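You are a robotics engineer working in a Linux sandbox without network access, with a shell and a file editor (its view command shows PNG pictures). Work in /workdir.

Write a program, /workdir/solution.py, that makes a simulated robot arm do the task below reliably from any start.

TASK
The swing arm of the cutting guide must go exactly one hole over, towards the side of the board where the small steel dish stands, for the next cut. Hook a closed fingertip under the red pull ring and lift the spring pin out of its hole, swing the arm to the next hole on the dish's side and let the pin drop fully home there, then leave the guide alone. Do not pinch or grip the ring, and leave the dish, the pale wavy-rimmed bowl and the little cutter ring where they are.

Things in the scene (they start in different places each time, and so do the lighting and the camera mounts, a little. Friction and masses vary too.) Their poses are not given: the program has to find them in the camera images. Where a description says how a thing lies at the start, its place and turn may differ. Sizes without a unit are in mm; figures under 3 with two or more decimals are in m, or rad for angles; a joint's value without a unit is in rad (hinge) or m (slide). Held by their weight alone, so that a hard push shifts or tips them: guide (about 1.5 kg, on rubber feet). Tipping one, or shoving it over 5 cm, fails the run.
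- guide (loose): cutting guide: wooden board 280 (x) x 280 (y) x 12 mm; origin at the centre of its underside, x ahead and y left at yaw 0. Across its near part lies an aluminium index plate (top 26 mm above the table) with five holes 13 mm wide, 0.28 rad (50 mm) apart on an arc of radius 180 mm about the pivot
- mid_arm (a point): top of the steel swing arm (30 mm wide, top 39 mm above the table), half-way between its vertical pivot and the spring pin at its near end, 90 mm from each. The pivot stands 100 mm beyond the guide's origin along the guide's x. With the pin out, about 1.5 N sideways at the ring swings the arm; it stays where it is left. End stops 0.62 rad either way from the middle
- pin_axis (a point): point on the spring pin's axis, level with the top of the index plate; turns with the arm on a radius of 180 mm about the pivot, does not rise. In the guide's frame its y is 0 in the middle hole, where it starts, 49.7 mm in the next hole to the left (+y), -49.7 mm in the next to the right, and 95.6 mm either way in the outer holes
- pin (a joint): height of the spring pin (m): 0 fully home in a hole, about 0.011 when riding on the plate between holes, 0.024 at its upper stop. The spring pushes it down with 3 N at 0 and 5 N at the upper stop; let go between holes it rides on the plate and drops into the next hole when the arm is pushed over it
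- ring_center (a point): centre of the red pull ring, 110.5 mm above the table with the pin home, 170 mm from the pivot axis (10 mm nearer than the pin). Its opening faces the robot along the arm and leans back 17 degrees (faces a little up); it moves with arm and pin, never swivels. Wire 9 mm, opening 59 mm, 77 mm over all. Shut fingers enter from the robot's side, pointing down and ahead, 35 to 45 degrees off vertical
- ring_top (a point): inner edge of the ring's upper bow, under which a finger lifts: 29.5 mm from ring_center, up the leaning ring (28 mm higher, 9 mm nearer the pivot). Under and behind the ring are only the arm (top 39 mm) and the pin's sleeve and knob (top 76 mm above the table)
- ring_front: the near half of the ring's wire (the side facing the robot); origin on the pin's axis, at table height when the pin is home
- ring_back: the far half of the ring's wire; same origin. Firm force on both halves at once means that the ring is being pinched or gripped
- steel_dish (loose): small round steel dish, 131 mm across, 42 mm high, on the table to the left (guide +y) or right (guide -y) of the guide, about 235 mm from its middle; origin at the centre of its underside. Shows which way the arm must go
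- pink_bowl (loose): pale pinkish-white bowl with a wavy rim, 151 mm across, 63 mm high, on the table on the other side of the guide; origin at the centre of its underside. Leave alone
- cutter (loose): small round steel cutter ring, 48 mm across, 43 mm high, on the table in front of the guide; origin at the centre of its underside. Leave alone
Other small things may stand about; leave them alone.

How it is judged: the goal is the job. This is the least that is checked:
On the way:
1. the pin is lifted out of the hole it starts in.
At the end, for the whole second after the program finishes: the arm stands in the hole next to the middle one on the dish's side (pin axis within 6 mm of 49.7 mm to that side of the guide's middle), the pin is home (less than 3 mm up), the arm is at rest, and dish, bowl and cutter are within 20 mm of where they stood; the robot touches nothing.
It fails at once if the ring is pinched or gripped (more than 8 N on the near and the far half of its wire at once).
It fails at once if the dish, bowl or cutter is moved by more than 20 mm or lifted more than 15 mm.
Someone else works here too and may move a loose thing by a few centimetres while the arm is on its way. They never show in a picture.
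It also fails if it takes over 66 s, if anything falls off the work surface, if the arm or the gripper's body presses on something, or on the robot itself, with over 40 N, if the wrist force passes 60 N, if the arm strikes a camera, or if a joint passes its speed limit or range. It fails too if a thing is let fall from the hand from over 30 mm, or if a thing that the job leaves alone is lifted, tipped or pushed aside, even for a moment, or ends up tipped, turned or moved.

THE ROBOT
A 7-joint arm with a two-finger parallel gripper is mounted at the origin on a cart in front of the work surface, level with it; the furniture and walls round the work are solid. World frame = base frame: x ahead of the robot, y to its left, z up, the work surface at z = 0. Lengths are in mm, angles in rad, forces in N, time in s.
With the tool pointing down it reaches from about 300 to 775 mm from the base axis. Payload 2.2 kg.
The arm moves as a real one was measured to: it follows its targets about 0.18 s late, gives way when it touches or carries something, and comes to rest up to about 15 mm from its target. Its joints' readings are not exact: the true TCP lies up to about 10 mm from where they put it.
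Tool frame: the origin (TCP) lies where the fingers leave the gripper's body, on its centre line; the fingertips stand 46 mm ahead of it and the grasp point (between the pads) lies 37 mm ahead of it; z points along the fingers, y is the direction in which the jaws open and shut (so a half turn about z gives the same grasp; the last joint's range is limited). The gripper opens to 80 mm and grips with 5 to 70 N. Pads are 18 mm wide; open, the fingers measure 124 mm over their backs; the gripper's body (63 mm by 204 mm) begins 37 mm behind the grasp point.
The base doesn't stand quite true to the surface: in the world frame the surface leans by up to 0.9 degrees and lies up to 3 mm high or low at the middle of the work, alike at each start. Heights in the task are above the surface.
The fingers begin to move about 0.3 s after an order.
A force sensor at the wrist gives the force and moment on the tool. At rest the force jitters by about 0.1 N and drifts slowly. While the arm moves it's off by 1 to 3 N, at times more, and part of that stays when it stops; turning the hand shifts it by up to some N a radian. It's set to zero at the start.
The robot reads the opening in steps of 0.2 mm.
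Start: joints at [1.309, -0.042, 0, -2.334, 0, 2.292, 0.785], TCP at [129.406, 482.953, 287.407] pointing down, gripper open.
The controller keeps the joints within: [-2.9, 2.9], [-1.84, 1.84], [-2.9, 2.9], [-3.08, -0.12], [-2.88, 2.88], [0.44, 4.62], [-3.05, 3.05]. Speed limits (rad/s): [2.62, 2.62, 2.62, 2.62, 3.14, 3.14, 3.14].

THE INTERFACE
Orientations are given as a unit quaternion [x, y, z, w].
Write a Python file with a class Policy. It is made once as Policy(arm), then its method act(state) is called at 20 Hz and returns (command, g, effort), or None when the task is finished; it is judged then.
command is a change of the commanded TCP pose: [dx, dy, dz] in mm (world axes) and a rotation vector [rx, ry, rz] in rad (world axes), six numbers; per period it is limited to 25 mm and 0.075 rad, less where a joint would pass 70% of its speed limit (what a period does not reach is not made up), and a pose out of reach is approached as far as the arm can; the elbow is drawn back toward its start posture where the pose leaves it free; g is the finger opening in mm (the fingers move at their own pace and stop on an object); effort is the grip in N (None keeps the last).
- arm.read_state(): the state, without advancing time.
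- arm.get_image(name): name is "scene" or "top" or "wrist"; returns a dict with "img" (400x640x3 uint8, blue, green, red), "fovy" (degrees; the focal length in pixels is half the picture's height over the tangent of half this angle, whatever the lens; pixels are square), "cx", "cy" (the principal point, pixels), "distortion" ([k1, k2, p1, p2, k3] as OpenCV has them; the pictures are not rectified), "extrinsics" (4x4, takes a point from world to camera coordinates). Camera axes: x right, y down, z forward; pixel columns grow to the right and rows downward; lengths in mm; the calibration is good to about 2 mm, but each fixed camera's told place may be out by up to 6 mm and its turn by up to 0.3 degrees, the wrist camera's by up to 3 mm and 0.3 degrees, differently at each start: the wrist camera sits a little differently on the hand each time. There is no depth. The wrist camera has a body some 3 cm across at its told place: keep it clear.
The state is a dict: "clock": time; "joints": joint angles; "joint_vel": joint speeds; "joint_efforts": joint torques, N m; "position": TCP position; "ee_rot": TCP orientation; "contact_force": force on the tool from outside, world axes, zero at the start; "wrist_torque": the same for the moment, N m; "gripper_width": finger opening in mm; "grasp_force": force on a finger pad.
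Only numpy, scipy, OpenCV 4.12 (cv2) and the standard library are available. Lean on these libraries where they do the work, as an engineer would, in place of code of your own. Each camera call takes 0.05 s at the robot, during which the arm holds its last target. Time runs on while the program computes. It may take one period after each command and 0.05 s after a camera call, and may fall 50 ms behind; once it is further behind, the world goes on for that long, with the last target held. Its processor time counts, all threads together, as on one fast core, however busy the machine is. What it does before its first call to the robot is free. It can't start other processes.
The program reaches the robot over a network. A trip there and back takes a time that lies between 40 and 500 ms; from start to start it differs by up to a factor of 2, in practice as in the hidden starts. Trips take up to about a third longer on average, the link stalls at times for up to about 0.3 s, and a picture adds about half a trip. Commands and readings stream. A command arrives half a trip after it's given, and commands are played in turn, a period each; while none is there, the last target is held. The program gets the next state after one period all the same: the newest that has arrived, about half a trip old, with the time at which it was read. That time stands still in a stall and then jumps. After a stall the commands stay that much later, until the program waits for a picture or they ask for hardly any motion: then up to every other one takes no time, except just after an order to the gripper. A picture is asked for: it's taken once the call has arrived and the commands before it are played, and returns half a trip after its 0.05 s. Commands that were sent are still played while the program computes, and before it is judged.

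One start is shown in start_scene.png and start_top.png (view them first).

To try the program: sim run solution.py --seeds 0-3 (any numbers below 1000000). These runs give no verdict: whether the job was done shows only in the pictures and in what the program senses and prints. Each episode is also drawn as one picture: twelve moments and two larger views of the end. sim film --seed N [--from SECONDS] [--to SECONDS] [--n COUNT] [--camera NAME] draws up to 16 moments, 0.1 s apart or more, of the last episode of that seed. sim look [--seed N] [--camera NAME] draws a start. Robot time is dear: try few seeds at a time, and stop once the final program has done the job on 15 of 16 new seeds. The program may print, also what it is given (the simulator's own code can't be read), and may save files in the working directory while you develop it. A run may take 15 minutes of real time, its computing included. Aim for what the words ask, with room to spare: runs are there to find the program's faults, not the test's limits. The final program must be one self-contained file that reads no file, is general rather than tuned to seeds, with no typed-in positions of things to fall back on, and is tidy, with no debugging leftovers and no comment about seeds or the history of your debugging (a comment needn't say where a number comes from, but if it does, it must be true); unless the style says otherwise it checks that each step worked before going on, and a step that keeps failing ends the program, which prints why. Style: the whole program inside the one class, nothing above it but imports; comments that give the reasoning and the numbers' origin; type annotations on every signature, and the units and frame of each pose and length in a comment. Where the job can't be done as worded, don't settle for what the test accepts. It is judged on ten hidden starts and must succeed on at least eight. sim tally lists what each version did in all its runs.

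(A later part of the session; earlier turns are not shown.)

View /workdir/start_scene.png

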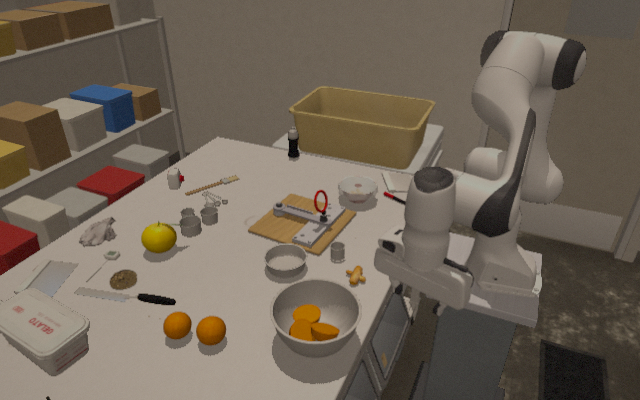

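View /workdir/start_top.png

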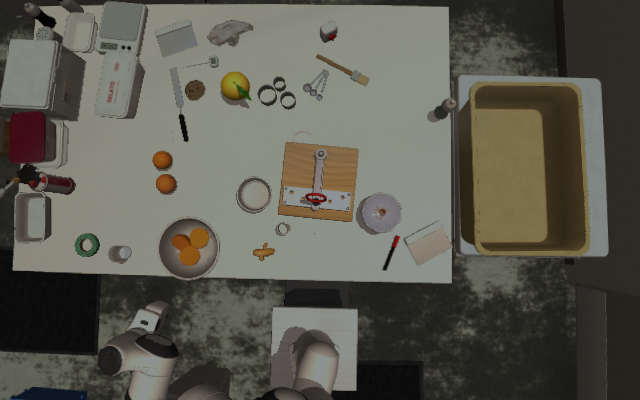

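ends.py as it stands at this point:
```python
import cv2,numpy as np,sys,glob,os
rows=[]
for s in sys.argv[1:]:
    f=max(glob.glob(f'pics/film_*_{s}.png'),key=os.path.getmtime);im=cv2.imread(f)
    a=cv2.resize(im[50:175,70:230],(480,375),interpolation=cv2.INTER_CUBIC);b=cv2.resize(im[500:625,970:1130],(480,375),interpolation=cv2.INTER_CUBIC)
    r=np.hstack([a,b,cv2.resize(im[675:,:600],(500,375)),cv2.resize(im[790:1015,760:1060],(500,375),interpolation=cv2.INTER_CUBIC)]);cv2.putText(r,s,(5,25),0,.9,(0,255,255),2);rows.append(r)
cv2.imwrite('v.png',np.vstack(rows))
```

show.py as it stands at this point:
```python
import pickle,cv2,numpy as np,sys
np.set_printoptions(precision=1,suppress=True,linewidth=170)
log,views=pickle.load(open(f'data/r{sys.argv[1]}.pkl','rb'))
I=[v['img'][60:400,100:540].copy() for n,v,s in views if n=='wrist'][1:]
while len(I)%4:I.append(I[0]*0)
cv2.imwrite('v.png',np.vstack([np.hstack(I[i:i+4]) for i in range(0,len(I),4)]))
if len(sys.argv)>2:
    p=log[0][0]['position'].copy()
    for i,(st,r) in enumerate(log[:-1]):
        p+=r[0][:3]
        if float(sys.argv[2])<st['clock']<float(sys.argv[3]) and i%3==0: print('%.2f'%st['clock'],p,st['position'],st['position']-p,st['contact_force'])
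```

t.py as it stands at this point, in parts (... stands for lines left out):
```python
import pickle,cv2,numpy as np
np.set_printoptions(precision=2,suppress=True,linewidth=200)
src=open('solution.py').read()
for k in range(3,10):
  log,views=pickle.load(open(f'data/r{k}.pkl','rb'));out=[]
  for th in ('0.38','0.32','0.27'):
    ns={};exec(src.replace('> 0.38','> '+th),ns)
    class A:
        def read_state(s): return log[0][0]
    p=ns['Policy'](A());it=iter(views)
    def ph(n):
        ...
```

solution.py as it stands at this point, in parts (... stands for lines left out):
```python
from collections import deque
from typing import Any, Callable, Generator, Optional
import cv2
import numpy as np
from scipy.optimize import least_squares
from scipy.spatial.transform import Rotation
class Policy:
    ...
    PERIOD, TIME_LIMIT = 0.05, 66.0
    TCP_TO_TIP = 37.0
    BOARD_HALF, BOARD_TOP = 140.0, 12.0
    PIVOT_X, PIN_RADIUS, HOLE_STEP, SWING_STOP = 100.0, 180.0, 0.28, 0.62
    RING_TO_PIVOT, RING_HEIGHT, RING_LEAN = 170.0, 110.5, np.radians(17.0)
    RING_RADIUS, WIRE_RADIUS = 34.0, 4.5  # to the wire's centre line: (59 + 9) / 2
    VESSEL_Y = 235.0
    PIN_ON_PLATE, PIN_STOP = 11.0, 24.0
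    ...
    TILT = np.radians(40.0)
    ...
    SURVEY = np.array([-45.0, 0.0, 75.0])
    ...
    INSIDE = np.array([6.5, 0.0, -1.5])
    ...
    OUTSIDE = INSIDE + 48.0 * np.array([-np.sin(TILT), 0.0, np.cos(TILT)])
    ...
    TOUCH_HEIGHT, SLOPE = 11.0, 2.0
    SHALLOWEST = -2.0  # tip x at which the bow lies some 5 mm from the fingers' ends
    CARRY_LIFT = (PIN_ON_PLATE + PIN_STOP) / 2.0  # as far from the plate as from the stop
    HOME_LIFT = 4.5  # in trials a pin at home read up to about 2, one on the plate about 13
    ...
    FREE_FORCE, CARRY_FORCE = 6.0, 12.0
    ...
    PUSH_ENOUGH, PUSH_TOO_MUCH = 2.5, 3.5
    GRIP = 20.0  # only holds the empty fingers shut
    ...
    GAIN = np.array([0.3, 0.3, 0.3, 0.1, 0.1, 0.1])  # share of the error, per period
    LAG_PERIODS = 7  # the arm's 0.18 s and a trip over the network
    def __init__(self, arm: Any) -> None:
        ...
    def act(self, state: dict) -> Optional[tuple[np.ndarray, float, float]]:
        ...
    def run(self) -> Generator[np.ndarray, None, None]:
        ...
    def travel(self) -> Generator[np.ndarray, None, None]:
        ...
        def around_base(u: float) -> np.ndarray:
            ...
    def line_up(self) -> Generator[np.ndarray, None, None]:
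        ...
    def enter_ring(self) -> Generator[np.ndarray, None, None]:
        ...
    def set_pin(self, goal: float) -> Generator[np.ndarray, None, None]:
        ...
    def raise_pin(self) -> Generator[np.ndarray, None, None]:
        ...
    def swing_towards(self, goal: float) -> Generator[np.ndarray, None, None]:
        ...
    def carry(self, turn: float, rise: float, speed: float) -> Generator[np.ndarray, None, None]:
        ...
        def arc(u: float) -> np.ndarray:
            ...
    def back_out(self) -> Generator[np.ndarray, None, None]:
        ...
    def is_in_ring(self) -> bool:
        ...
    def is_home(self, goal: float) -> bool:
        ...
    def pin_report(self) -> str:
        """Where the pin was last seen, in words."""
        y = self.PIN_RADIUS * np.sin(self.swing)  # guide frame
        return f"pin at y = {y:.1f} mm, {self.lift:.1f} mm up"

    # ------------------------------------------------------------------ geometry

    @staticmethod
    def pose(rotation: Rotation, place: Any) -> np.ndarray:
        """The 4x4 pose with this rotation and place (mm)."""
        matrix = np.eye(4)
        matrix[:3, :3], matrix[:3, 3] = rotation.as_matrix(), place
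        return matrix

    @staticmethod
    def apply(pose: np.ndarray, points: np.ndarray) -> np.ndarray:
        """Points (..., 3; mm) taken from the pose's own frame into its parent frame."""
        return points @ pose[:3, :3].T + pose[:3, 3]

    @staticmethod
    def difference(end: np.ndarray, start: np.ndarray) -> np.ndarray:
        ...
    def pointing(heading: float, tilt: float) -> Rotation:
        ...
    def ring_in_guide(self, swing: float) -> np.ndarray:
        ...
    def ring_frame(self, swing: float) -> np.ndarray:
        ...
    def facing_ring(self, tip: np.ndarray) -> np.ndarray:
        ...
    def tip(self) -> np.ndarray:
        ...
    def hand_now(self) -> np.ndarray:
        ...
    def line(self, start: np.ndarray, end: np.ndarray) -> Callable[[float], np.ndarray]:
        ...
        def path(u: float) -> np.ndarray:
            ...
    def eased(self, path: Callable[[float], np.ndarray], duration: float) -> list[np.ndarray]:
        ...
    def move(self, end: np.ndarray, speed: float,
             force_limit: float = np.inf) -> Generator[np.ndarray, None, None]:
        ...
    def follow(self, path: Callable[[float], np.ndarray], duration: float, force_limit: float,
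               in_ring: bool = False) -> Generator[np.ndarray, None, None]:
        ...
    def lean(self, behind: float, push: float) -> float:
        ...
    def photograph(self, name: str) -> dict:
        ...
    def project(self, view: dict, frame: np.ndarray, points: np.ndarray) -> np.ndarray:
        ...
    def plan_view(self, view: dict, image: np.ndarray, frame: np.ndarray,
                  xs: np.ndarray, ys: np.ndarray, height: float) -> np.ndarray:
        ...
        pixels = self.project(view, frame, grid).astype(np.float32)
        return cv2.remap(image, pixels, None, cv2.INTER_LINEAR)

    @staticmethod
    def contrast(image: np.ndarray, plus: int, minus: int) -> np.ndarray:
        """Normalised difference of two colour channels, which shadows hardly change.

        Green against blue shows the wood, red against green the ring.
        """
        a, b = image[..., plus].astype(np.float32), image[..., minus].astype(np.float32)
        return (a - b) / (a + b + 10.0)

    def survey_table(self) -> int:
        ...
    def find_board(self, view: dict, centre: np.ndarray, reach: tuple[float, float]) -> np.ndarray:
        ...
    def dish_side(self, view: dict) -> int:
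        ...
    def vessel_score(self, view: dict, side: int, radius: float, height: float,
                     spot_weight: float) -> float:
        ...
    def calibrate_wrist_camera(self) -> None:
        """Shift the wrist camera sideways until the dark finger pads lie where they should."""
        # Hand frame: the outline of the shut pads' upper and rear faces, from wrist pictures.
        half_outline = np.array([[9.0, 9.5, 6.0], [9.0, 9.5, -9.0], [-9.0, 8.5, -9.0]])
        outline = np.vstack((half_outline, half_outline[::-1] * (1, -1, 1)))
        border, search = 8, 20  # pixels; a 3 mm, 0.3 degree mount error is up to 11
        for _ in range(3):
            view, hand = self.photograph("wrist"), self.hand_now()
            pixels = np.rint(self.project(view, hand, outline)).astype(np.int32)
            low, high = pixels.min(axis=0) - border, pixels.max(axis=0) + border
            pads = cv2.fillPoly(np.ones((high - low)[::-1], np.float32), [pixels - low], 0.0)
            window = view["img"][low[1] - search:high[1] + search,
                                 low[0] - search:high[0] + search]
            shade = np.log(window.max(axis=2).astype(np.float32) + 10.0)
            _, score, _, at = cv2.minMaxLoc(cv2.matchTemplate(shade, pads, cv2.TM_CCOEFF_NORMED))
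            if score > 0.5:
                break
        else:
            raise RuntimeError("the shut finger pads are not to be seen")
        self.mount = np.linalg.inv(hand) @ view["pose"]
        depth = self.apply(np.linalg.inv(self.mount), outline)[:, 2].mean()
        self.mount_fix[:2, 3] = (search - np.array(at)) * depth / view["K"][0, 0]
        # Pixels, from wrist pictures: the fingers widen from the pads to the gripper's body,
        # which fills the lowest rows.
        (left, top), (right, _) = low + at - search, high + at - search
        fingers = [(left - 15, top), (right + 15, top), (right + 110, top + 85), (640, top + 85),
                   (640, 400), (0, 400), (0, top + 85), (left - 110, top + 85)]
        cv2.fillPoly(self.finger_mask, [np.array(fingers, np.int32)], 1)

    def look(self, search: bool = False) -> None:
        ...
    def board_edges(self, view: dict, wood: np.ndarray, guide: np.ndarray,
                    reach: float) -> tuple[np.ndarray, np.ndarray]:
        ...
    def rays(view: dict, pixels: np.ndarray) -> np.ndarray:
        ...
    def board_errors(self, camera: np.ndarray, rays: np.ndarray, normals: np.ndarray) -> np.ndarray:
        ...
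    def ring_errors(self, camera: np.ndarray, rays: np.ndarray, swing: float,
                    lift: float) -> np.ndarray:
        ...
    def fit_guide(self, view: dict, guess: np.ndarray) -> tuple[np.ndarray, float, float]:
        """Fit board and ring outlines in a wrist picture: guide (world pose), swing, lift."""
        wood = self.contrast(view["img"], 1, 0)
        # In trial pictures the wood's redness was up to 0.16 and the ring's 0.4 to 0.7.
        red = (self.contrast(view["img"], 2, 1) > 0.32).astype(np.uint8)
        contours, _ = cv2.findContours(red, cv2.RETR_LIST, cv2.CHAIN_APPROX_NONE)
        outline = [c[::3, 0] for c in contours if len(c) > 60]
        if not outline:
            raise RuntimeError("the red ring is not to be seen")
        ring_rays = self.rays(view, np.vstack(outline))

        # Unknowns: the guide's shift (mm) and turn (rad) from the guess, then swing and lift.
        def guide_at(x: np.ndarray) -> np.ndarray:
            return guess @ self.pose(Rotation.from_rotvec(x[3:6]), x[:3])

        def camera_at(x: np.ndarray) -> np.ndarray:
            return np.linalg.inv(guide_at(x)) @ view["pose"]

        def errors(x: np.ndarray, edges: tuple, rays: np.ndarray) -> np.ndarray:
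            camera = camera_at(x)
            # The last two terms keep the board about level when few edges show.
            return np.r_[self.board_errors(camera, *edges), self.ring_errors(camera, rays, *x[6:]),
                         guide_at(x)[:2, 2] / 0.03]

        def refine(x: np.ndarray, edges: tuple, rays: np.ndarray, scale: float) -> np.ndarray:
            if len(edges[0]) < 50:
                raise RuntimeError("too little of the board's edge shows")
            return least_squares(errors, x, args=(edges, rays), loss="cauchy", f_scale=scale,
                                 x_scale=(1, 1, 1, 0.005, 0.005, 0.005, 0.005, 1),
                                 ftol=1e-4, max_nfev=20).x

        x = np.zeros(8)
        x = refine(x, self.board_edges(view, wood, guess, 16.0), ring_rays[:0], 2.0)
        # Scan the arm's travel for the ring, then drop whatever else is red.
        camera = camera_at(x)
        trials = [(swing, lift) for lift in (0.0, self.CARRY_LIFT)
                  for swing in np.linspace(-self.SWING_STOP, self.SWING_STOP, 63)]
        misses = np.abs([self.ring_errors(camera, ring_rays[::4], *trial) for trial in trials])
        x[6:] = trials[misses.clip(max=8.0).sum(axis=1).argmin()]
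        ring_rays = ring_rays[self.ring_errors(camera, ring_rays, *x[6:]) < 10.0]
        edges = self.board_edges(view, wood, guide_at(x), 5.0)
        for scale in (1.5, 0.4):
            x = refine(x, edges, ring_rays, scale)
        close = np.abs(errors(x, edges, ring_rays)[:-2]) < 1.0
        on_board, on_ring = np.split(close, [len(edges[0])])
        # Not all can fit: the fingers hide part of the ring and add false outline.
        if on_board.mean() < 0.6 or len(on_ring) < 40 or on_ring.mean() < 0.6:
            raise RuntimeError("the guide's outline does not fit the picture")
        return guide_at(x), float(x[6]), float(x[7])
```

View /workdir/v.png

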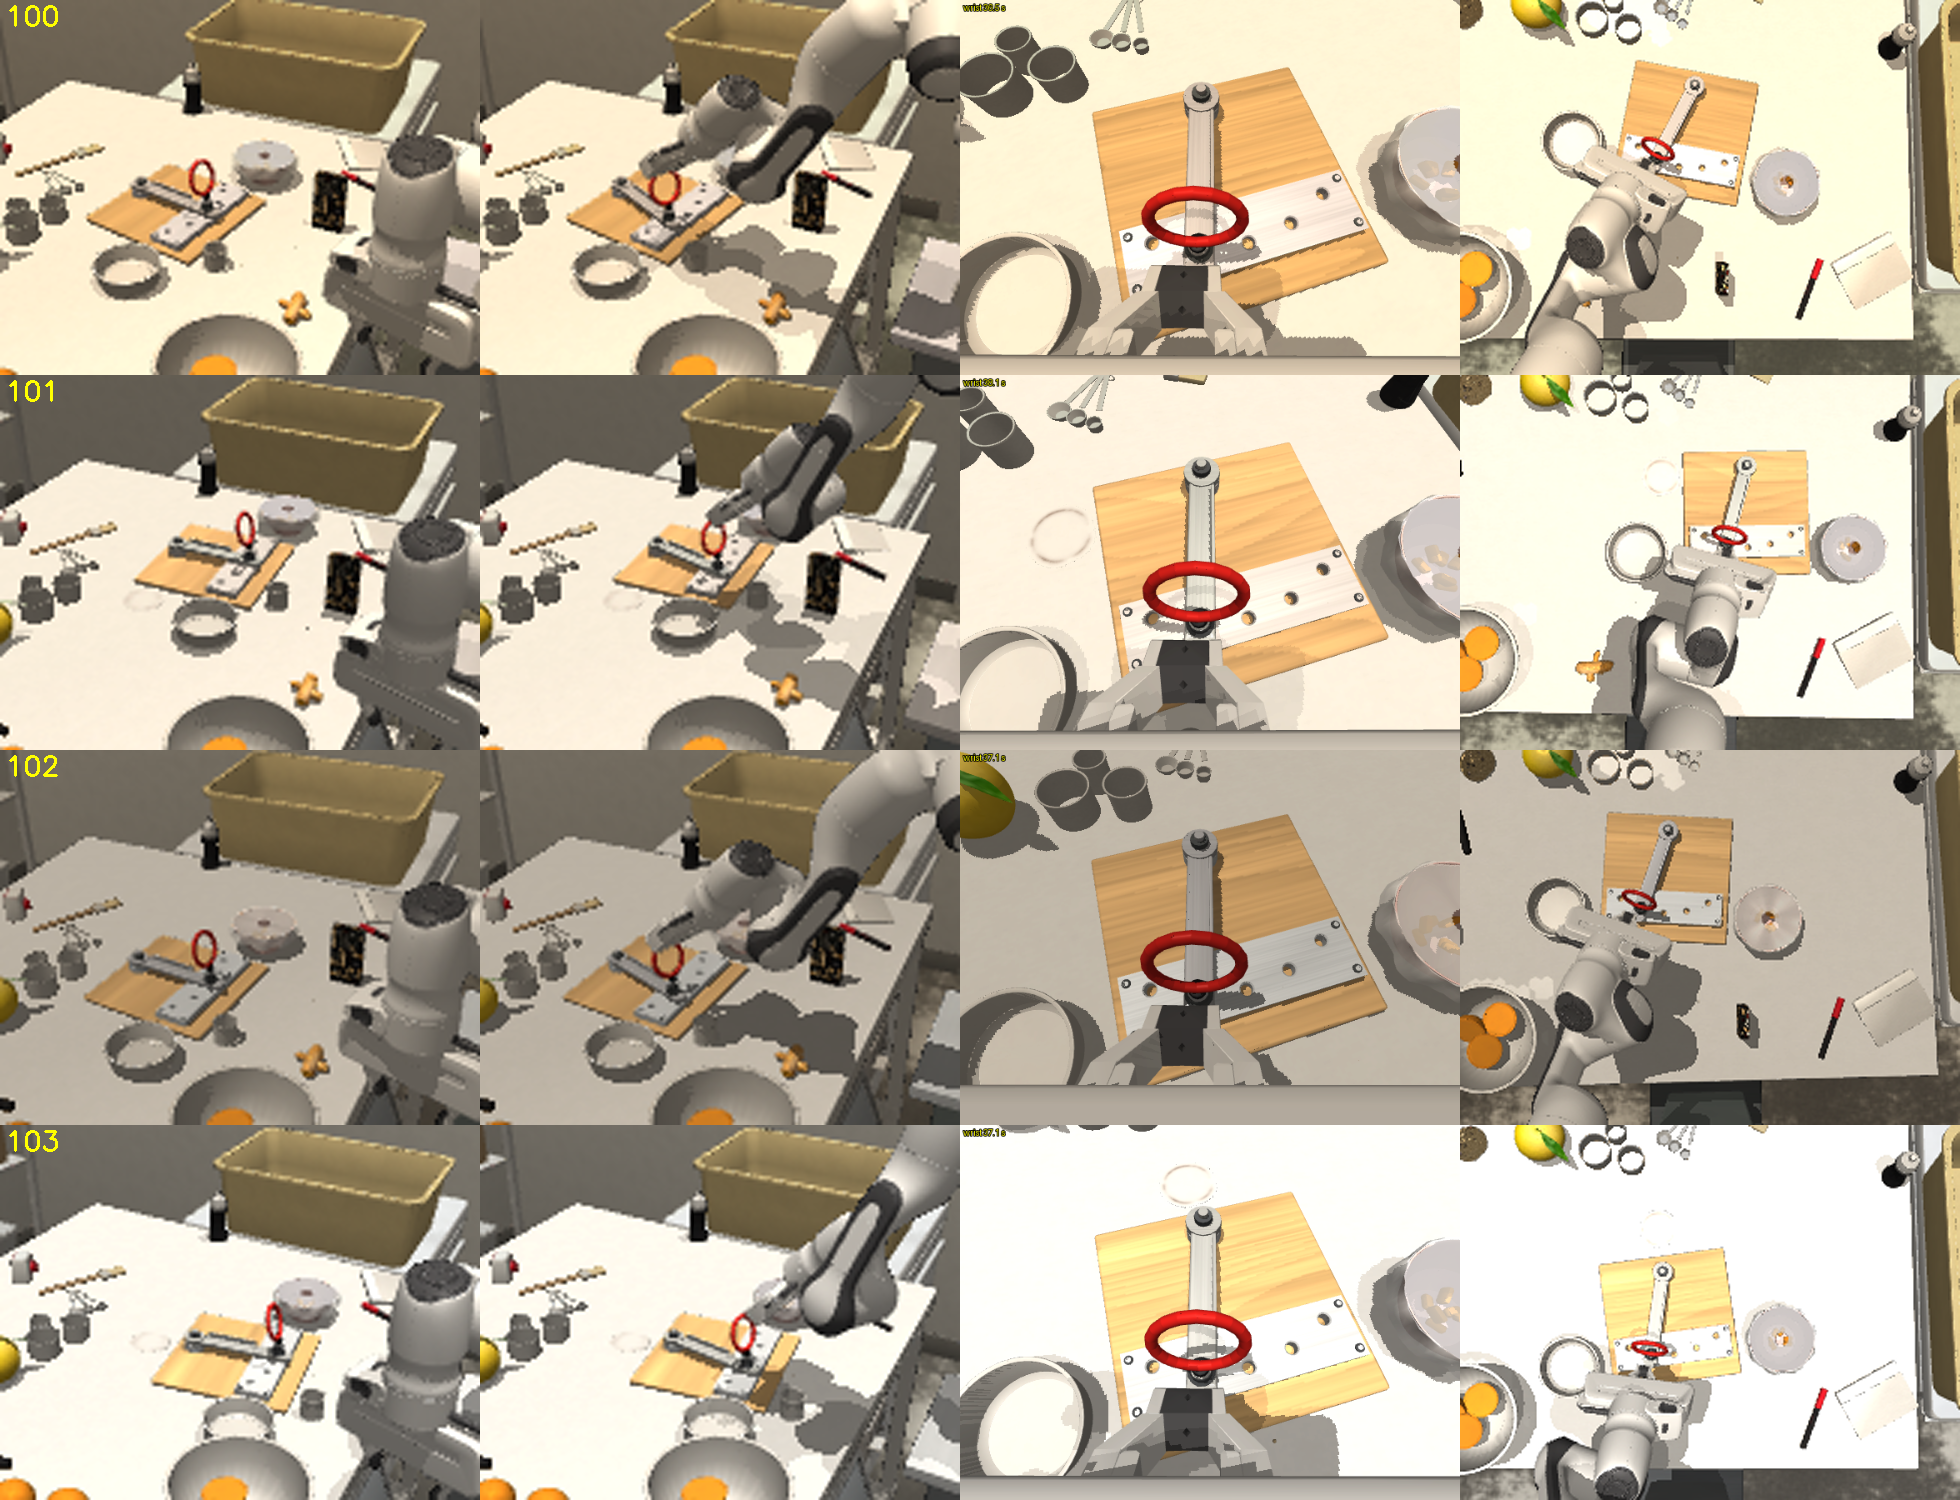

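```bash
cd /workdir; sim run solution.py --seeds 104-107 | grep -v drawn; python3 ends.py 104 105 106 107
```

View /workdir/v.png

```text
seed 104: ran (39.33 s)
  peaks (forces smoothed over 0.04 s; joint_speed as a share of its limit): {'wrist_N': 6.52, 'joint_speed': 0.28}
  printed:
    Done: pin at y = -49.7 mm, -0.9 mm up; the guide is 1 mm from where it was
seed 105: ran (35.78 s)
  peaks (forces smoothed over 0.04 s; joint_speed as a share of its limit): {'wrist_N': 6.21, 'joint_speed': 0.27}
  printed:
    Done: pin at y = 50.1 mm, 0.6 mm up; the guide is 2 mm from where it was
seed 106: ran (11.36 s, 0.22 s of it while the program computed)
  peaks (forces smoothed over 0.04 s; joint_speed as a share of its limit): {'wrist_N': 1.9, 'joint_speed': 0.32}
  printed:
    Backing out: the guide's outline does not fit the picture
    Gave up: the guide's outline does not fit the picture
seed 107: ran (38.62 s)
  peaks (forces smoothed over 0.04 s; joint_speed as a share of its limit): {'wrist_N': 6.62, 'joint_speed': 0.44}
  printed:
    Done: pin at y = -51.7 mm, -0.4 mm up; the guide is 5 mm from where it was
4 run
```

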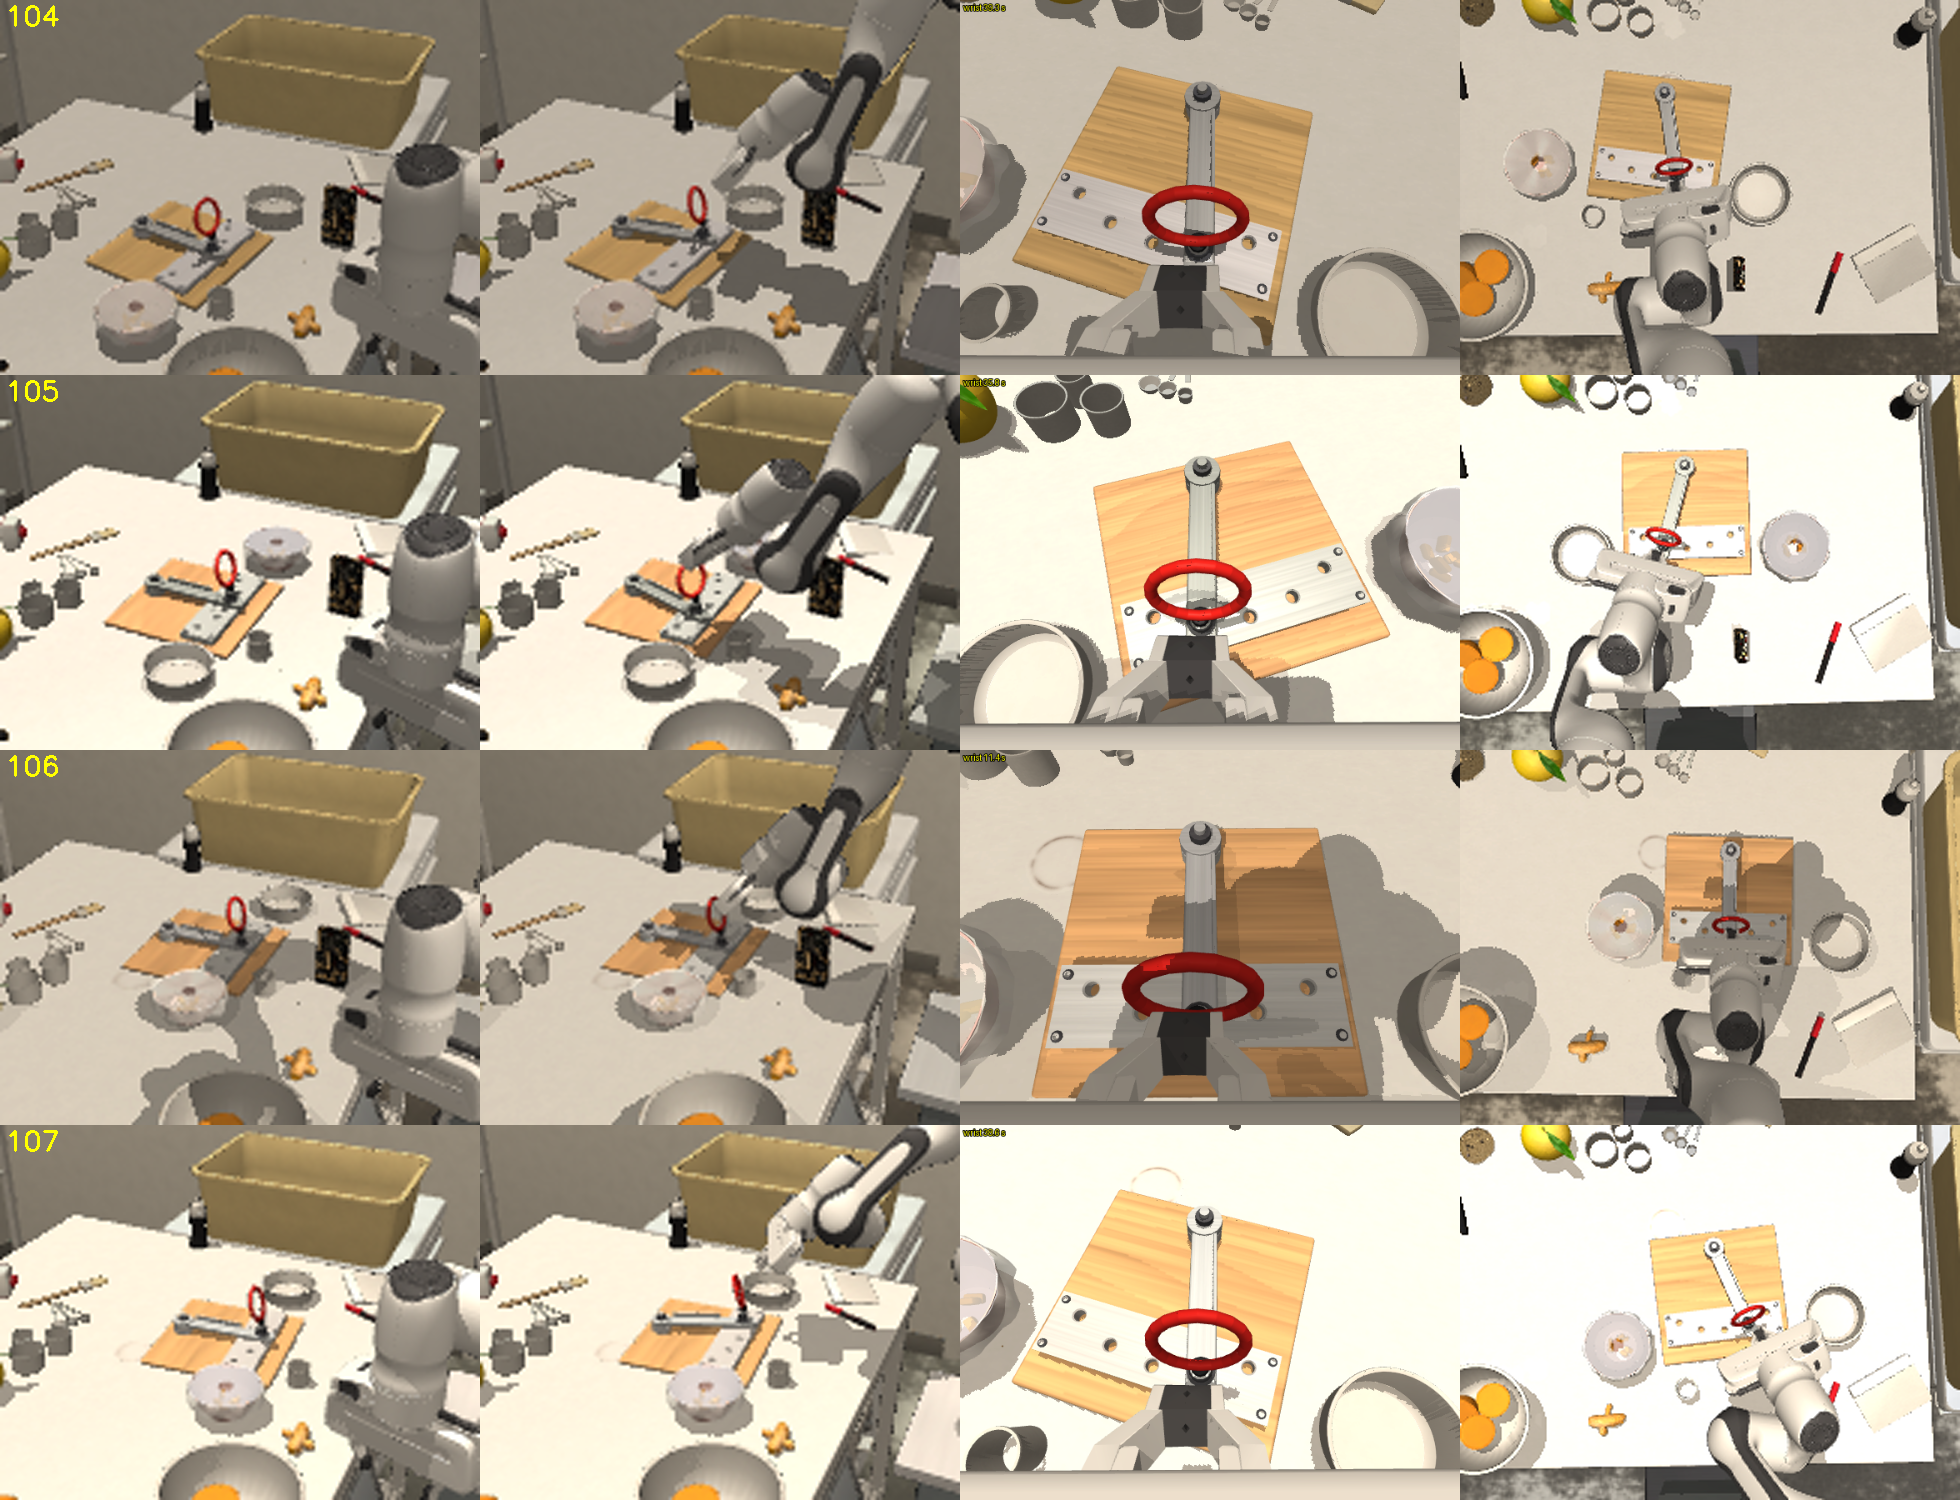

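```bash
cd /workdir; cat solution.py wrap.txt > dev.py; sim run dev.py --seeds 106; cat > dbg.py <<'E'
import pickle,cv2,numpy as np,sys
np.set_printoptions(precision=2,suppress=True,linewidth=200)
src=open('solution.py').read().replace("        # Not all can fit","        self.dbg=(edges[0],ring_rays,on_board,on_ring,x)\n        # Not all can fit")
ns={};exec(src,ns)
log,views=pickle.load(open(f'data/r{sys.argv[1]}.pkl','rb'))
class A:
    def read_state(s): return log[0][0]
p=ns['Policy'](A());it=iter(views)
def ph(n):
    n,v,s=next(it);p.state=s;return dict(v)
p.photograph=ph;p.survey_table();p.calibrate_wrist_camera();o=[]
for n,v,s in views[2:4]:
    v=dict(v);v['pose']=v['pose']@p.mount_fix
    try: p.guide=p.fit_guide(v,p.find_board(v,p.guide[:2,3],(80,80)))[0]
    except RuntimeError as e: print(e)
    e,r,a,b,x=p.dbg;print(len(a),a.mean(),len(b),b.mean(),x)
    im=cv2.resize(v['img'],None,fx=1.5,fy=1.5)
    for rays,ok in((e,a),(r,b)):
        for d,k in zip(rays@v['K'].T,ok): cv2.circle(im,tuple((d[:2]/d[2]*1.5).astype(int)),2,(0,255,0) if k else (255,0,0),-1)
    w=cv2.resize(np.clip(p.contrast(v['img'],1,0)*700+60,0,255).astype(np.uint8),None,fx=1.5,fy=1.5)
    o.append(np.vstack([im,cv2.cvtColor(w,8)]))
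cv2.imwrite('v.png',np.hstack(o))
E
python3 dbg.py 10
```

View /workdir/v.png

```text
seed 106: ran (11.36 s, 0.22 s of it while the program computed)
  peaks (forces smoothed over 0.04 s; joint_speed as a share of its limit): {'wrist_N': 1.9, 'joint_speed': 0.32}
  printed:
    side -1 [ 676. -108.]
    fix [-1.8 -0.7]
      6.3 run        n1 y  -0.9 h  -0.4 tip [-51.5  -2.8  74.3] F [ 0.6 -0.7  0.7] g [ 681.5 -106.2    4.6] [-1.  -0.1 -0. ]
    Backing out: the guide's outline does not fit the picture
    Gave up: the guide's outline does not fit the picture
    qmin [-0.5 -0.  -0.5 -2.5 -0.2  2.3  0.6] qmax [ 1.3  0.4  0.3 -2.1  0.2  3.5  0.8]
    saved 10
seed 106 drawn, picture: /workdir/pics/film_22_106.png
1 run
121 0.9834710743801653 120 0.6416666666666667 [-6.49 -2.21  4.63 -0.02 -0.   -0.   -0.01 -0.39]
the guide's outline does not fit the picture
113 1.0 208 0.5240384615384616 [-5.81 -3.79  4.23 -0.02 -0.01  0.   -0.01 -0.55]
```

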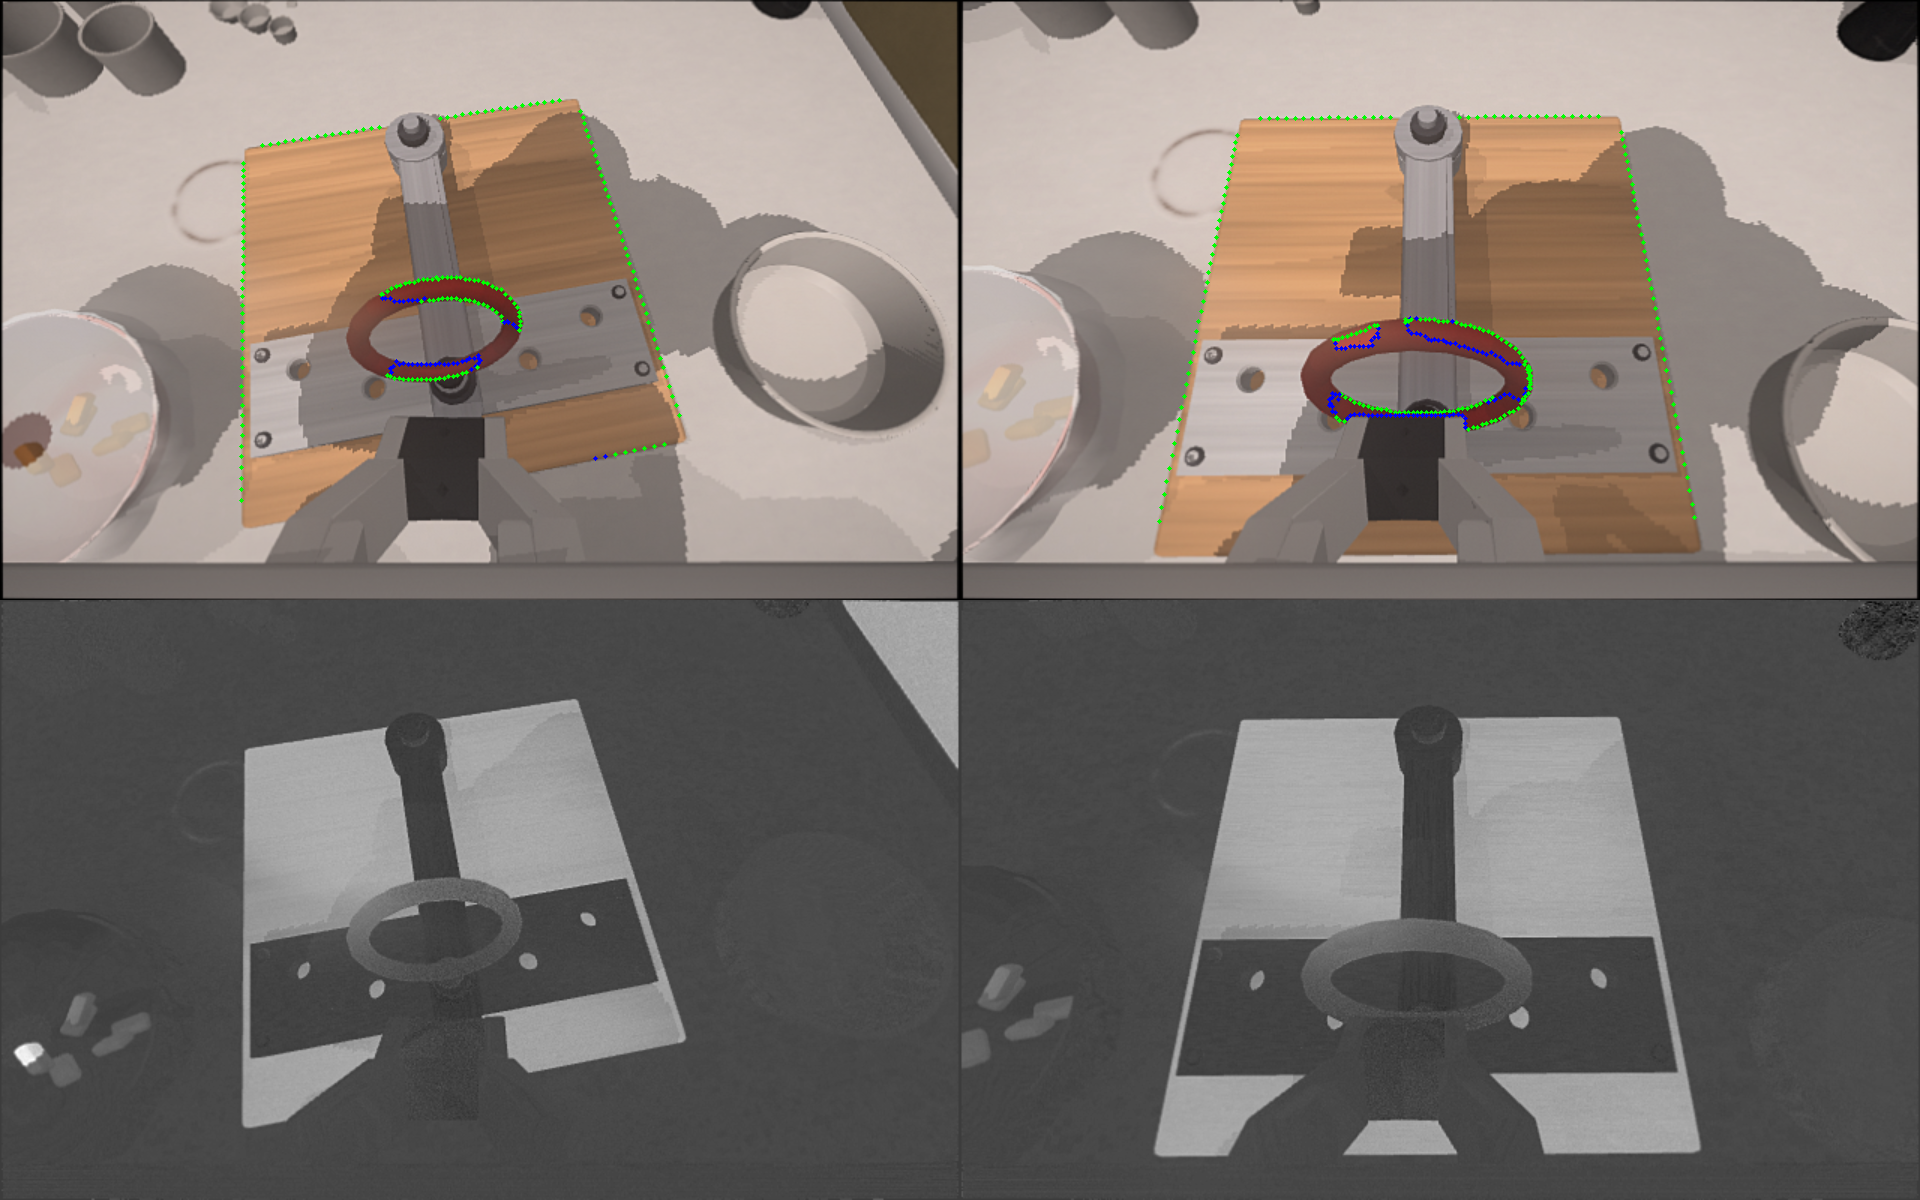

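```bash
cd /workdir; python3 - <<'E'
s=open('solution.py').read()
i=s.index("        # In trial pictures the wood's redness");j=s.index("        # Unknowns: the guide's shift")
s=s[:i]+"        ring_rays = self.red_edges(view)\n\n"+s[j:]
s=s.replace('''    @staticmethod
    def rays(''','''    def red_edges(self, view: dict) -> np.ndarray:
        """Rays (n, 3; camera frame) through the outlines of whatever is red."""
        blue, green, red = cv2.split(cv2.GaussianBlur(view["img"], (3, 3), 0).astype(np.float32))
        # The wood is redder than green as well, but unlike the ring it is greener than blue.
        redness = (red - green - 1.3 * np.maximum(green - blue, 0.0)) / (red + green + 10.0)
        # A smear on the lens pales the ring in places, so cut at half the peak nearby.
        peak = cv2.dilate(redness, np.ones((11, 11), np.uint8))
        mask = redness > np.maximum(peak / 2.0, 0.07)
        contours, _ = cv2.findContours(mask.astype(np.uint8), cv2.RETR_LIST, cv2.CHAIN_APPROX_NONE)
        outlines = [contour[::3, 0] for contour in contours if len(contour) > 60]
        if not outlines:
            raise RuntimeError("the red ring is not to be seen")
        return self.rays(view, np.vstack(outlines))

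    @staticmethod
    def rays(''')
s=s.replace("Green against blue shows the wood, red against green the ring.","Green against blue shows the wood, red against blue the bowl's brown centre.")
open('solution.py','w').write(s)
E
cat > t.py <<'E'
import pickle,cv2,numpy as np
np.set_printoptions(precision=2,suppress=True,linewidth=200)
src=open('solution.py').read().replace("        # Not all can fit","        self.dbg=(on_board.mean(),on_ring.mean(),len(on_board))\n        # Not all can fit").replace("            if score > 0.5:","            self.sc=score\n            if score > 0.5:")
ns={};exec(src,ns);rng=np.random.default_rng(0);ex=[]
for k in (0,1,3,4,5,6,7,8,9,10):
  log,views=pickle.load(open(f'data/r{k}.pkl','rb'));ref=None
  for t in range(4):
    cx,cy=rng.uniform(220,420),rng.uniform(200,330);Y,X=np.mgrid[:400,:640];al=(0 if t==0 else .6)*np.exp(-((X-cx)**2+(Y-cy)**2)/2/70**2)[...,None]
    class A:
        def read_state(s): return log[0][0]
    p=ns['Policy'](A());cur=[0]
    def ph(n):
        n,v,s=views[cur[0]];p.state=s;v=dict(v)
        if n=='wrist': v['img']=((1-al)*v['img']+al*cv2.GaussianBlur(v['img'],(0,0),25)).astype(np.uint8)
        if t==1 and cur[0]==len(views)//2: ex.append(v['img'])
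        return v
    p.photograph=ph;p.survey_table();cur[0]=1;p.calibrate_wrist_camera();o=[];bad=0
    for i in range(2,len(views)):
        cur[0]=i
        try:p.look(i<4 or i==len(views)-1)
        except RuntimeError as e: bad+=1
        o.append((p.swing*180,p.lift,*p.dbg))
    o=np.array(o)
    if t==0: ref=o;print(k,'bad',bad,'lift',o[:,1].round(1),'min inl',o[:,2:].min(0),'pad %.2f'%p.sc)
    else: print('    smear bad',bad,abs(o-ref)[:,:2].max(0),o[:,2:].min(0),'pad %.2f'%p.sc)
cv2.imwrite('v.png',np.vstack([np.hstack(ex[:3]),np.hstack(ex[-3:])]))
E
OMP_NUM_THREADS=1 python3 t.py
```

View /workdir/v.png

```text
0 bad 0 lift [ 0.6  1.4  1.3  1.3  6.1 13.9 16.4 14.7 14.5 16.7  1.   0.8  1.5 -1.2] min inl [ 0.97  0.83 91.  ] pad 0.80
    smear bad 0 [0.19 0.74] [ 1.   0.8 91. ] pad 0.80
    smear bad 0 [0.15 0.57] [ 0.97  0.62 91.  ] pad 0.81
    smear bad 4 [ 1.4  14.54] [ 0.98  0.48 91.  ] pad 0.79
1 bad 0 lift [ 0.4  1.2  1.4 16.6 14.1 16.7  1.3  1.4 -1.4] min inl [ 0.98  0.84 91.  ] pad 0.79
    smear bad 0 [0.35 0.65] [ 0.99  0.76 91.  ] pad 0.80
    smear bad 0 [0.28 0.5 ] [ 0.99  0.84 91.  ] pad 0.80
    smear bad 0 [0.31 0.87] [ 0.99  0.69 91.  ] pad 0.81
3 bad 0 lift [-0.4  1.3  1.4 17.4 16.3 17.2 17.4  1.8  1.7 -0.4] min inl [ 1.   0.8 86. ] pad 0.80
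    smear bad 0 [0.29 0.98] [ 1.    0.73 86.  ] pad 0.78
    smear bad 0 [0.28 0.58] [ 1.    0.67 86.  ] pad 0.80
    smear bad 0 [0.34 1.01] [ 1.    0.62 86.  ] pad 0.80
4 bad 0 lift [-0.2  0.7  1.   1.2 16.3 15.6 15.1 16.  16.6 16.9 17.8 18.4  1.5  1.5 -0.8] min inl [ 0.99  0.79 86.  ] pad 0.76
    smear bad 0 [0.19 0.46] [ 0.99  0.61 86.  ] pad 0.79
    smear bad 1 [0.46 0.86] [ 0.99  0.56 86.  ] pad 0.82
    smear bad 0 [0.2  0.92] [ 0.99  0.61 86.  ] pad 0.82
5 bad 0 lift [-0.1  1.3  1.3 17.7 17.2 15.6 16.3  1.4  1.5 -0.3] min inl [ 0.98  0.82 89.  ] pad 0.79
    smear bad 4 [17.03 15.85] [ 0.99  0.44 88.  ] pad 0.76
    smear bad 5 [32.74 16.13] [ 0.99  0.46 89.  ] pad 0.80
    smear bad 0 [0.23 0.63] [ 1.    0.68 89.  ] pad 0.78
6 bad 0 lift [-0.4  1.   1.1 16.1 16.3 14.5 16.3  1.5  1.4 -0.7] min inl [ 1.    0.82 89.  ] pad 0.77
    smear bad 0 [0.3  0.86] [ 1.    0.62 89.  ] pad 0.78
    smear bad 0 [0.29 0.76] [ 1.   0.6 89. ] pad 0.79
    smear bad 0 [0.34 0.58] [ 1.    0.63 89.  ] pad 0.78
7 bad 0 lift [ 0.2  1.3  1.2 18.5 17.9 18.4 18.4 17.7 17.8  1.3  1.2 -0.8] min inl [ 0.95  0.69 95.  ] pad 0.81
    smear bad 0 [0.32 0.38] [ 0.96  0.63 95.  ] pad 0.81
    smear bad 0 [0.31 0.31] [ 0.96  0.69 95.  ] pad 0.81
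    smear bad 2 [ 0.83 16.8 ] [ 0.97  0.57 95.  ] pad 0.80
8 bad 0 lift [-0.3  0.9  1.2 20.4 18.  18.  18.6 17.4 16.8  1.3  1.4 -1.4] min inl [ 0.95  0.77 93.  ] pad 0.89
    smear bad 0 [0.22 1.15] [ 0.94  0.61 94.  ] pad 0.91
    smear bad 3 [0.68 3.16] [ 0.97  0.57 94.  ] pad 0.90
    smear bad 4 [17.83 16.29] [ 0.96  0.53 94.  ] pad 0.90
9 bad 0 lift [-0.4  1.4  1.5 17.2 18.5 18.9 17.8 17.7 12.9 13.  16.1 19.  17.4  1.5  1.5 -1.8] min inl [ 0.92  0.62 92.  ] pad 0.75
    smear bad 12 [41.3  17.58] [ 0.94  0.47 92.  ] pad 0.76
    smear bad 6 [10.51 11.62] [ 0.94  0.51 92.  ] pad 0.76
    smear bad 11 [40.47 17.5 ] [ 0.93  0.51 92.  ] pad 0.76
10 bad 0 lift [1.2 1.6 1.8 1.8 1.7 1.7 1.6] min inl [  1.     0.82 113.  ] pad 0.88
    smear bad 0 [0.26 0.94] [  1.     0.64 113.  ] pad 0.86
    smear bad 0 [0.16 0.3 ] [  1.     0.83 113.  ] pad 0.86
    smear bad 0 [0.19 0.3 ] [  1.     0.82 113.  ] pad 0.88
```

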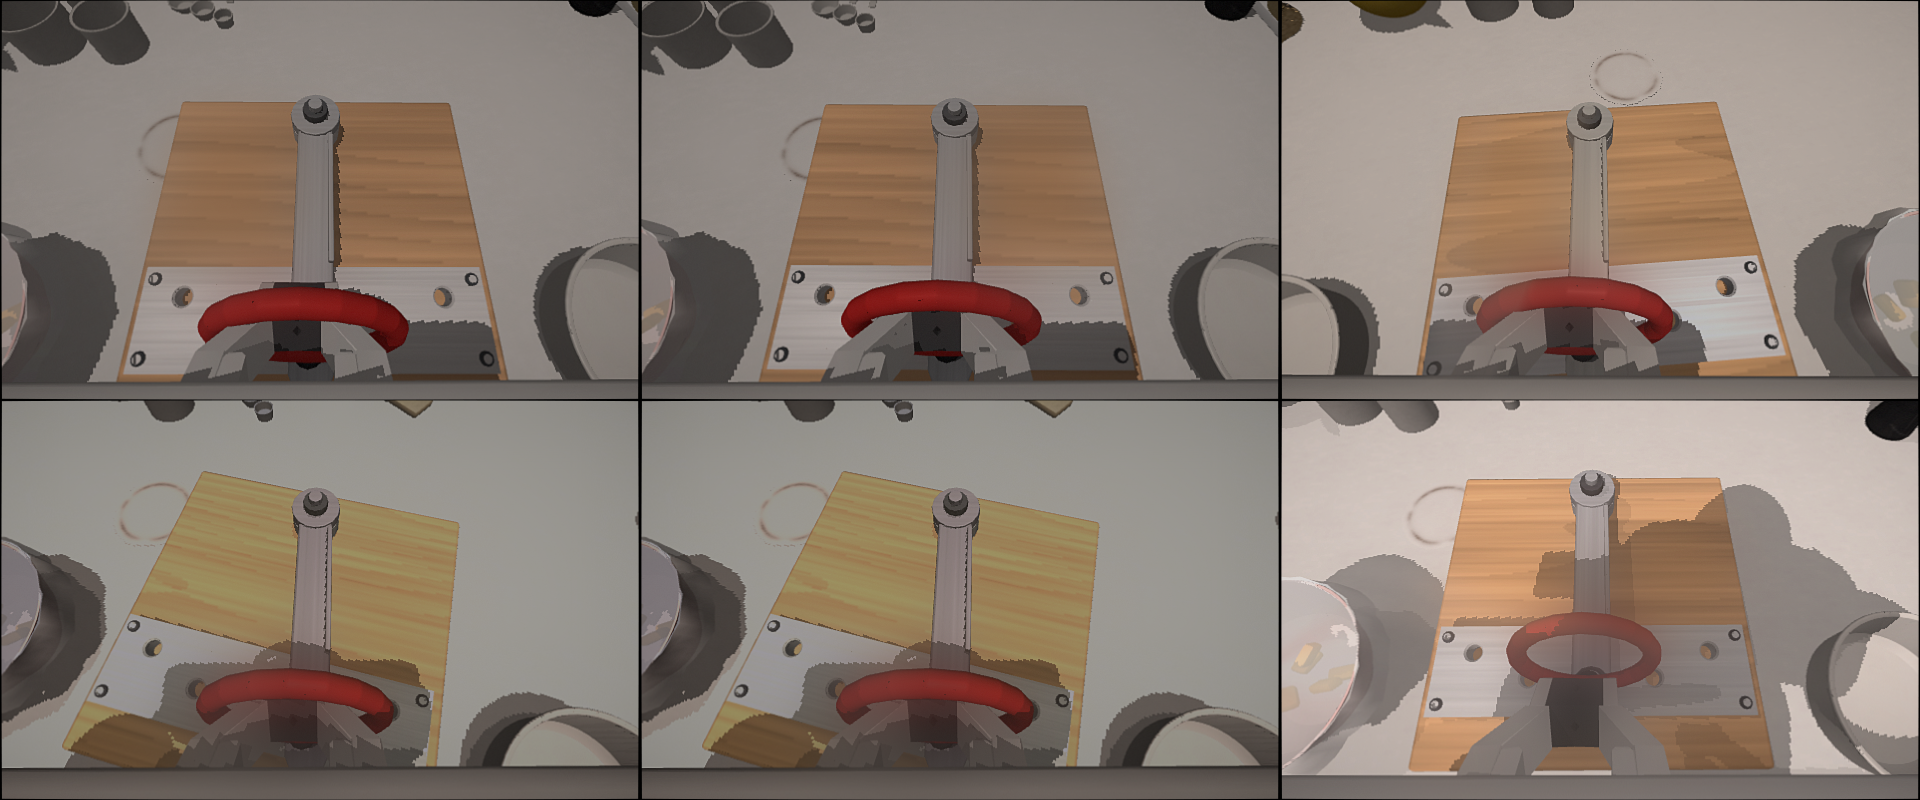

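```bash
cd /workdir; python3 - <<'E'
s=open('solution.py').read()
i=s.index("        redness = (red - green");j=s.index("    @staticmethod\n    def rays(")
s=s[:i]+'''        excess = red - green - 1.3 * np.maximum(green - blue, 0.0)
        redness = excess / (red + green + 10.0)
        # A smear on the lens pales the ring in places, so cut at half the peak nearby.
        peak = cv2.dilate(redness, np.ones((11, 11), np.uint8))
        mask = redness > np.maximum(peak / 2.0, 0.07)
        contours, _ = cv2.findContours(mask.astype(np.uint8), cv2.RETR_LIST, cv2.CHAIN_APPROX_NONE)
        outlines = [contour[::3, 0] for contour in contours if len(contour) > 60]
        if not outlines:
            raise RuntimeError("the red ring is not to be seen")
        pixels = np.vstack(outlines)
        # It also spreads a soft red glow round the ring, so keep only sharp steps.
        steps = cv2.morphologyEx(excess, cv2.MORPH_GRADIENT, np.ones((5, 5), np.uint8))
        return self.rays(view, pixels[steps[pixels[:, 1], pixels[:, 0]] > 14.0])

'''+s[j:]
s=s.replace("if on_board.mean() < 0.6 or len(on_ring) < 40 or on_ring.mean() < 0.6:","if on_board.mean() < 0.6 or on_ring.sum() < max(40, len(on_ring) / 2):")
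open('solution.py','w').write(s)
E
sed -i 's/on_ring.mean(),len(on_board)/on_ring.mean(),on_ring.sum()/' t.py; OMP_NUM_THREADS=1 python3 t.py
```

```text
0 bad 0 lift [ 0.6  1.4  1.3  1.3  6.1 13.9 16.4 14.7 14.5 16.7  1.   0.8  1.5 -1.2] min inl [  0.97   0.83 135.  ] pad 0.80
    smear bad 0 [0.18 0.73] [  1.     0.84 139.  ] pad 0.80
    smear bad 0 [0.22 0.54] [  0.97   0.83 141.  ] pad 0.81
    smear bad 0 [0.24 0.51] [  0.97   0.84 141.  ] pad 0.79
1 bad 0 lift [ 0.4  1.2  1.4 16.6 14.1 16.7  1.3  1.4 -1.4] min inl [  0.98   0.84 137.  ] pad 0.79
    smear bad 0 [0.36 0.65] [  0.99   0.84 140.  ] pad 0.80
    smear bad 0 [0.28 0.51] [  0.99   0.85 142.  ] pad 0.80
    smear bad 0 [0.36 0.88] [  0.98   0.84 141.  ] pad 0.81
3 bad 0 lift [-0.4  1.3  1.4 17.4 16.3 17.2 17.4  1.8  1.7 -0.4] min inl [  1.    0.8 122. ] pad 0.80
    smear bad 0 [0.14 0.9 ] [  1.     0.84 138.  ] pad 0.78
    smear bad 0 [0.27 0.6 ] [  1.    0.8 122. ] pad 0.80
    smear bad 0 [0.19 1.  ] [  1.     0.84 133.  ] pad 0.80
4 bad 0 lift [-0.2  0.7  1.   1.2 16.3 15.6 15.1 16.  16.6 16.9 17.8 18.4  1.5  1.5 -0.8] min inl [  0.99   0.79 125.  ] pad 0.76
    smear bad 0 [0.15 0.45] [  0.99   0.81 129.  ] pad 0.79
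    smear bad 0 [0.15 0.65] [  0.99   0.83 137.  ] pad 0.82
    smear bad 0 [0.17 0.92] [  0.99   0.83 140.  ] pad 0.82
5 bad 0 lift [-0.1  1.3  1.3 17.7 17.2 15.6 16.3  1.4  1.5 -0.3] min inl [  0.98   0.82 135.  ] pad 0.79
    smear bad 0 [0.22 1.17] [  0.99   0.83 153.  ] pad 0.76
    smear bad 0 [0.2  0.51] [  0.99   0.81 147.  ] pad 0.80
    smear bad 0 [0.17 0.63] [  1.     0.83 146.  ] pad 0.78
6 bad 0 lift [-0.4  1.   1.1 16.1 16.3 14.5 16.3  1.5  1.4 -0.7] min inl [  1.     0.82 132.  ] pad 0.77
    smear bad 0 [0.32 0.86] [  1.     0.83 146.  ] pad 0.78
    smear bad 0 [0.22 0.47] [  1.     0.82 139.  ] pad 0.79
    smear bad 0 [0.15 0.47] [  1.     0.83 141.  ] pad 0.78
7 bad 0 lift [ 0.2  1.3  1.1 18.4 17.9 18.4 18.4 17.7 17.8  1.2  1.2 -0.9] min inl [  0.95   0.85 140.  ] pad 0.81
    smear bad 0 [0.26 0.39] [  0.96   0.85 141.  ] pad 0.81
    smear bad 0 [0.25 0.15] [  0.96   0.85 141.  ] pad 0.81
    smear bad 0 [0.33 0.81] [  0.97   0.85 139.  ] pad 0.80
8 bad 0 lift [-0.3  0.9  1.2 20.4 18.  18.  18.6 17.4 16.8  1.3  1.4 -1.4] min inl [  0.95   0.77 121.  ] pad 0.89
    smear bad 0 [0.1  1.12] [  0.94   0.8  136.  ] pad 0.91
    smear bad 0 [0.14 1.25] [  0.97   0.79 137.  ] pad 0.90
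    smear bad 0 [0.15 0.9 ] [  0.95   0.8  126.  ] pad 0.90
9 bad 0 lift [-0.4  1.4  1.4 17.1 18.6 18.9 17.7 17.7 12.8 12.9 16.1 18.9 17.4  1.3  1.5 -1.8] min inl [  0.92   0.77 121.  ] pad 0.75
    smear bad 0 [0.25 0.37] [  0.95   0.79 126.  ] pad 0.76
    smear bad 0 [0.22 0.8 ] [  0.95   0.84 137.  ] pad 0.76
    smear bad 0 [0.13 0.64] [  0.95   0.76 119.  ] pad 0.76
10 bad 0 lift [1.2 1.6 1.8 1.8 1.7 1.7 1.6] min inl [  1.     0.82 146.  ] pad 0.88
    smear bad 0 [0.33 0.85] [  1.     0.83 152.  ] pad 0.86
    smear bad 0 [0.16 0.31] [  1.     0.83 149.  ] pad 0.86
    smear bad 0 [0.15 0.3 ] [  1.     0.83 147.  ] pad 0.88
```

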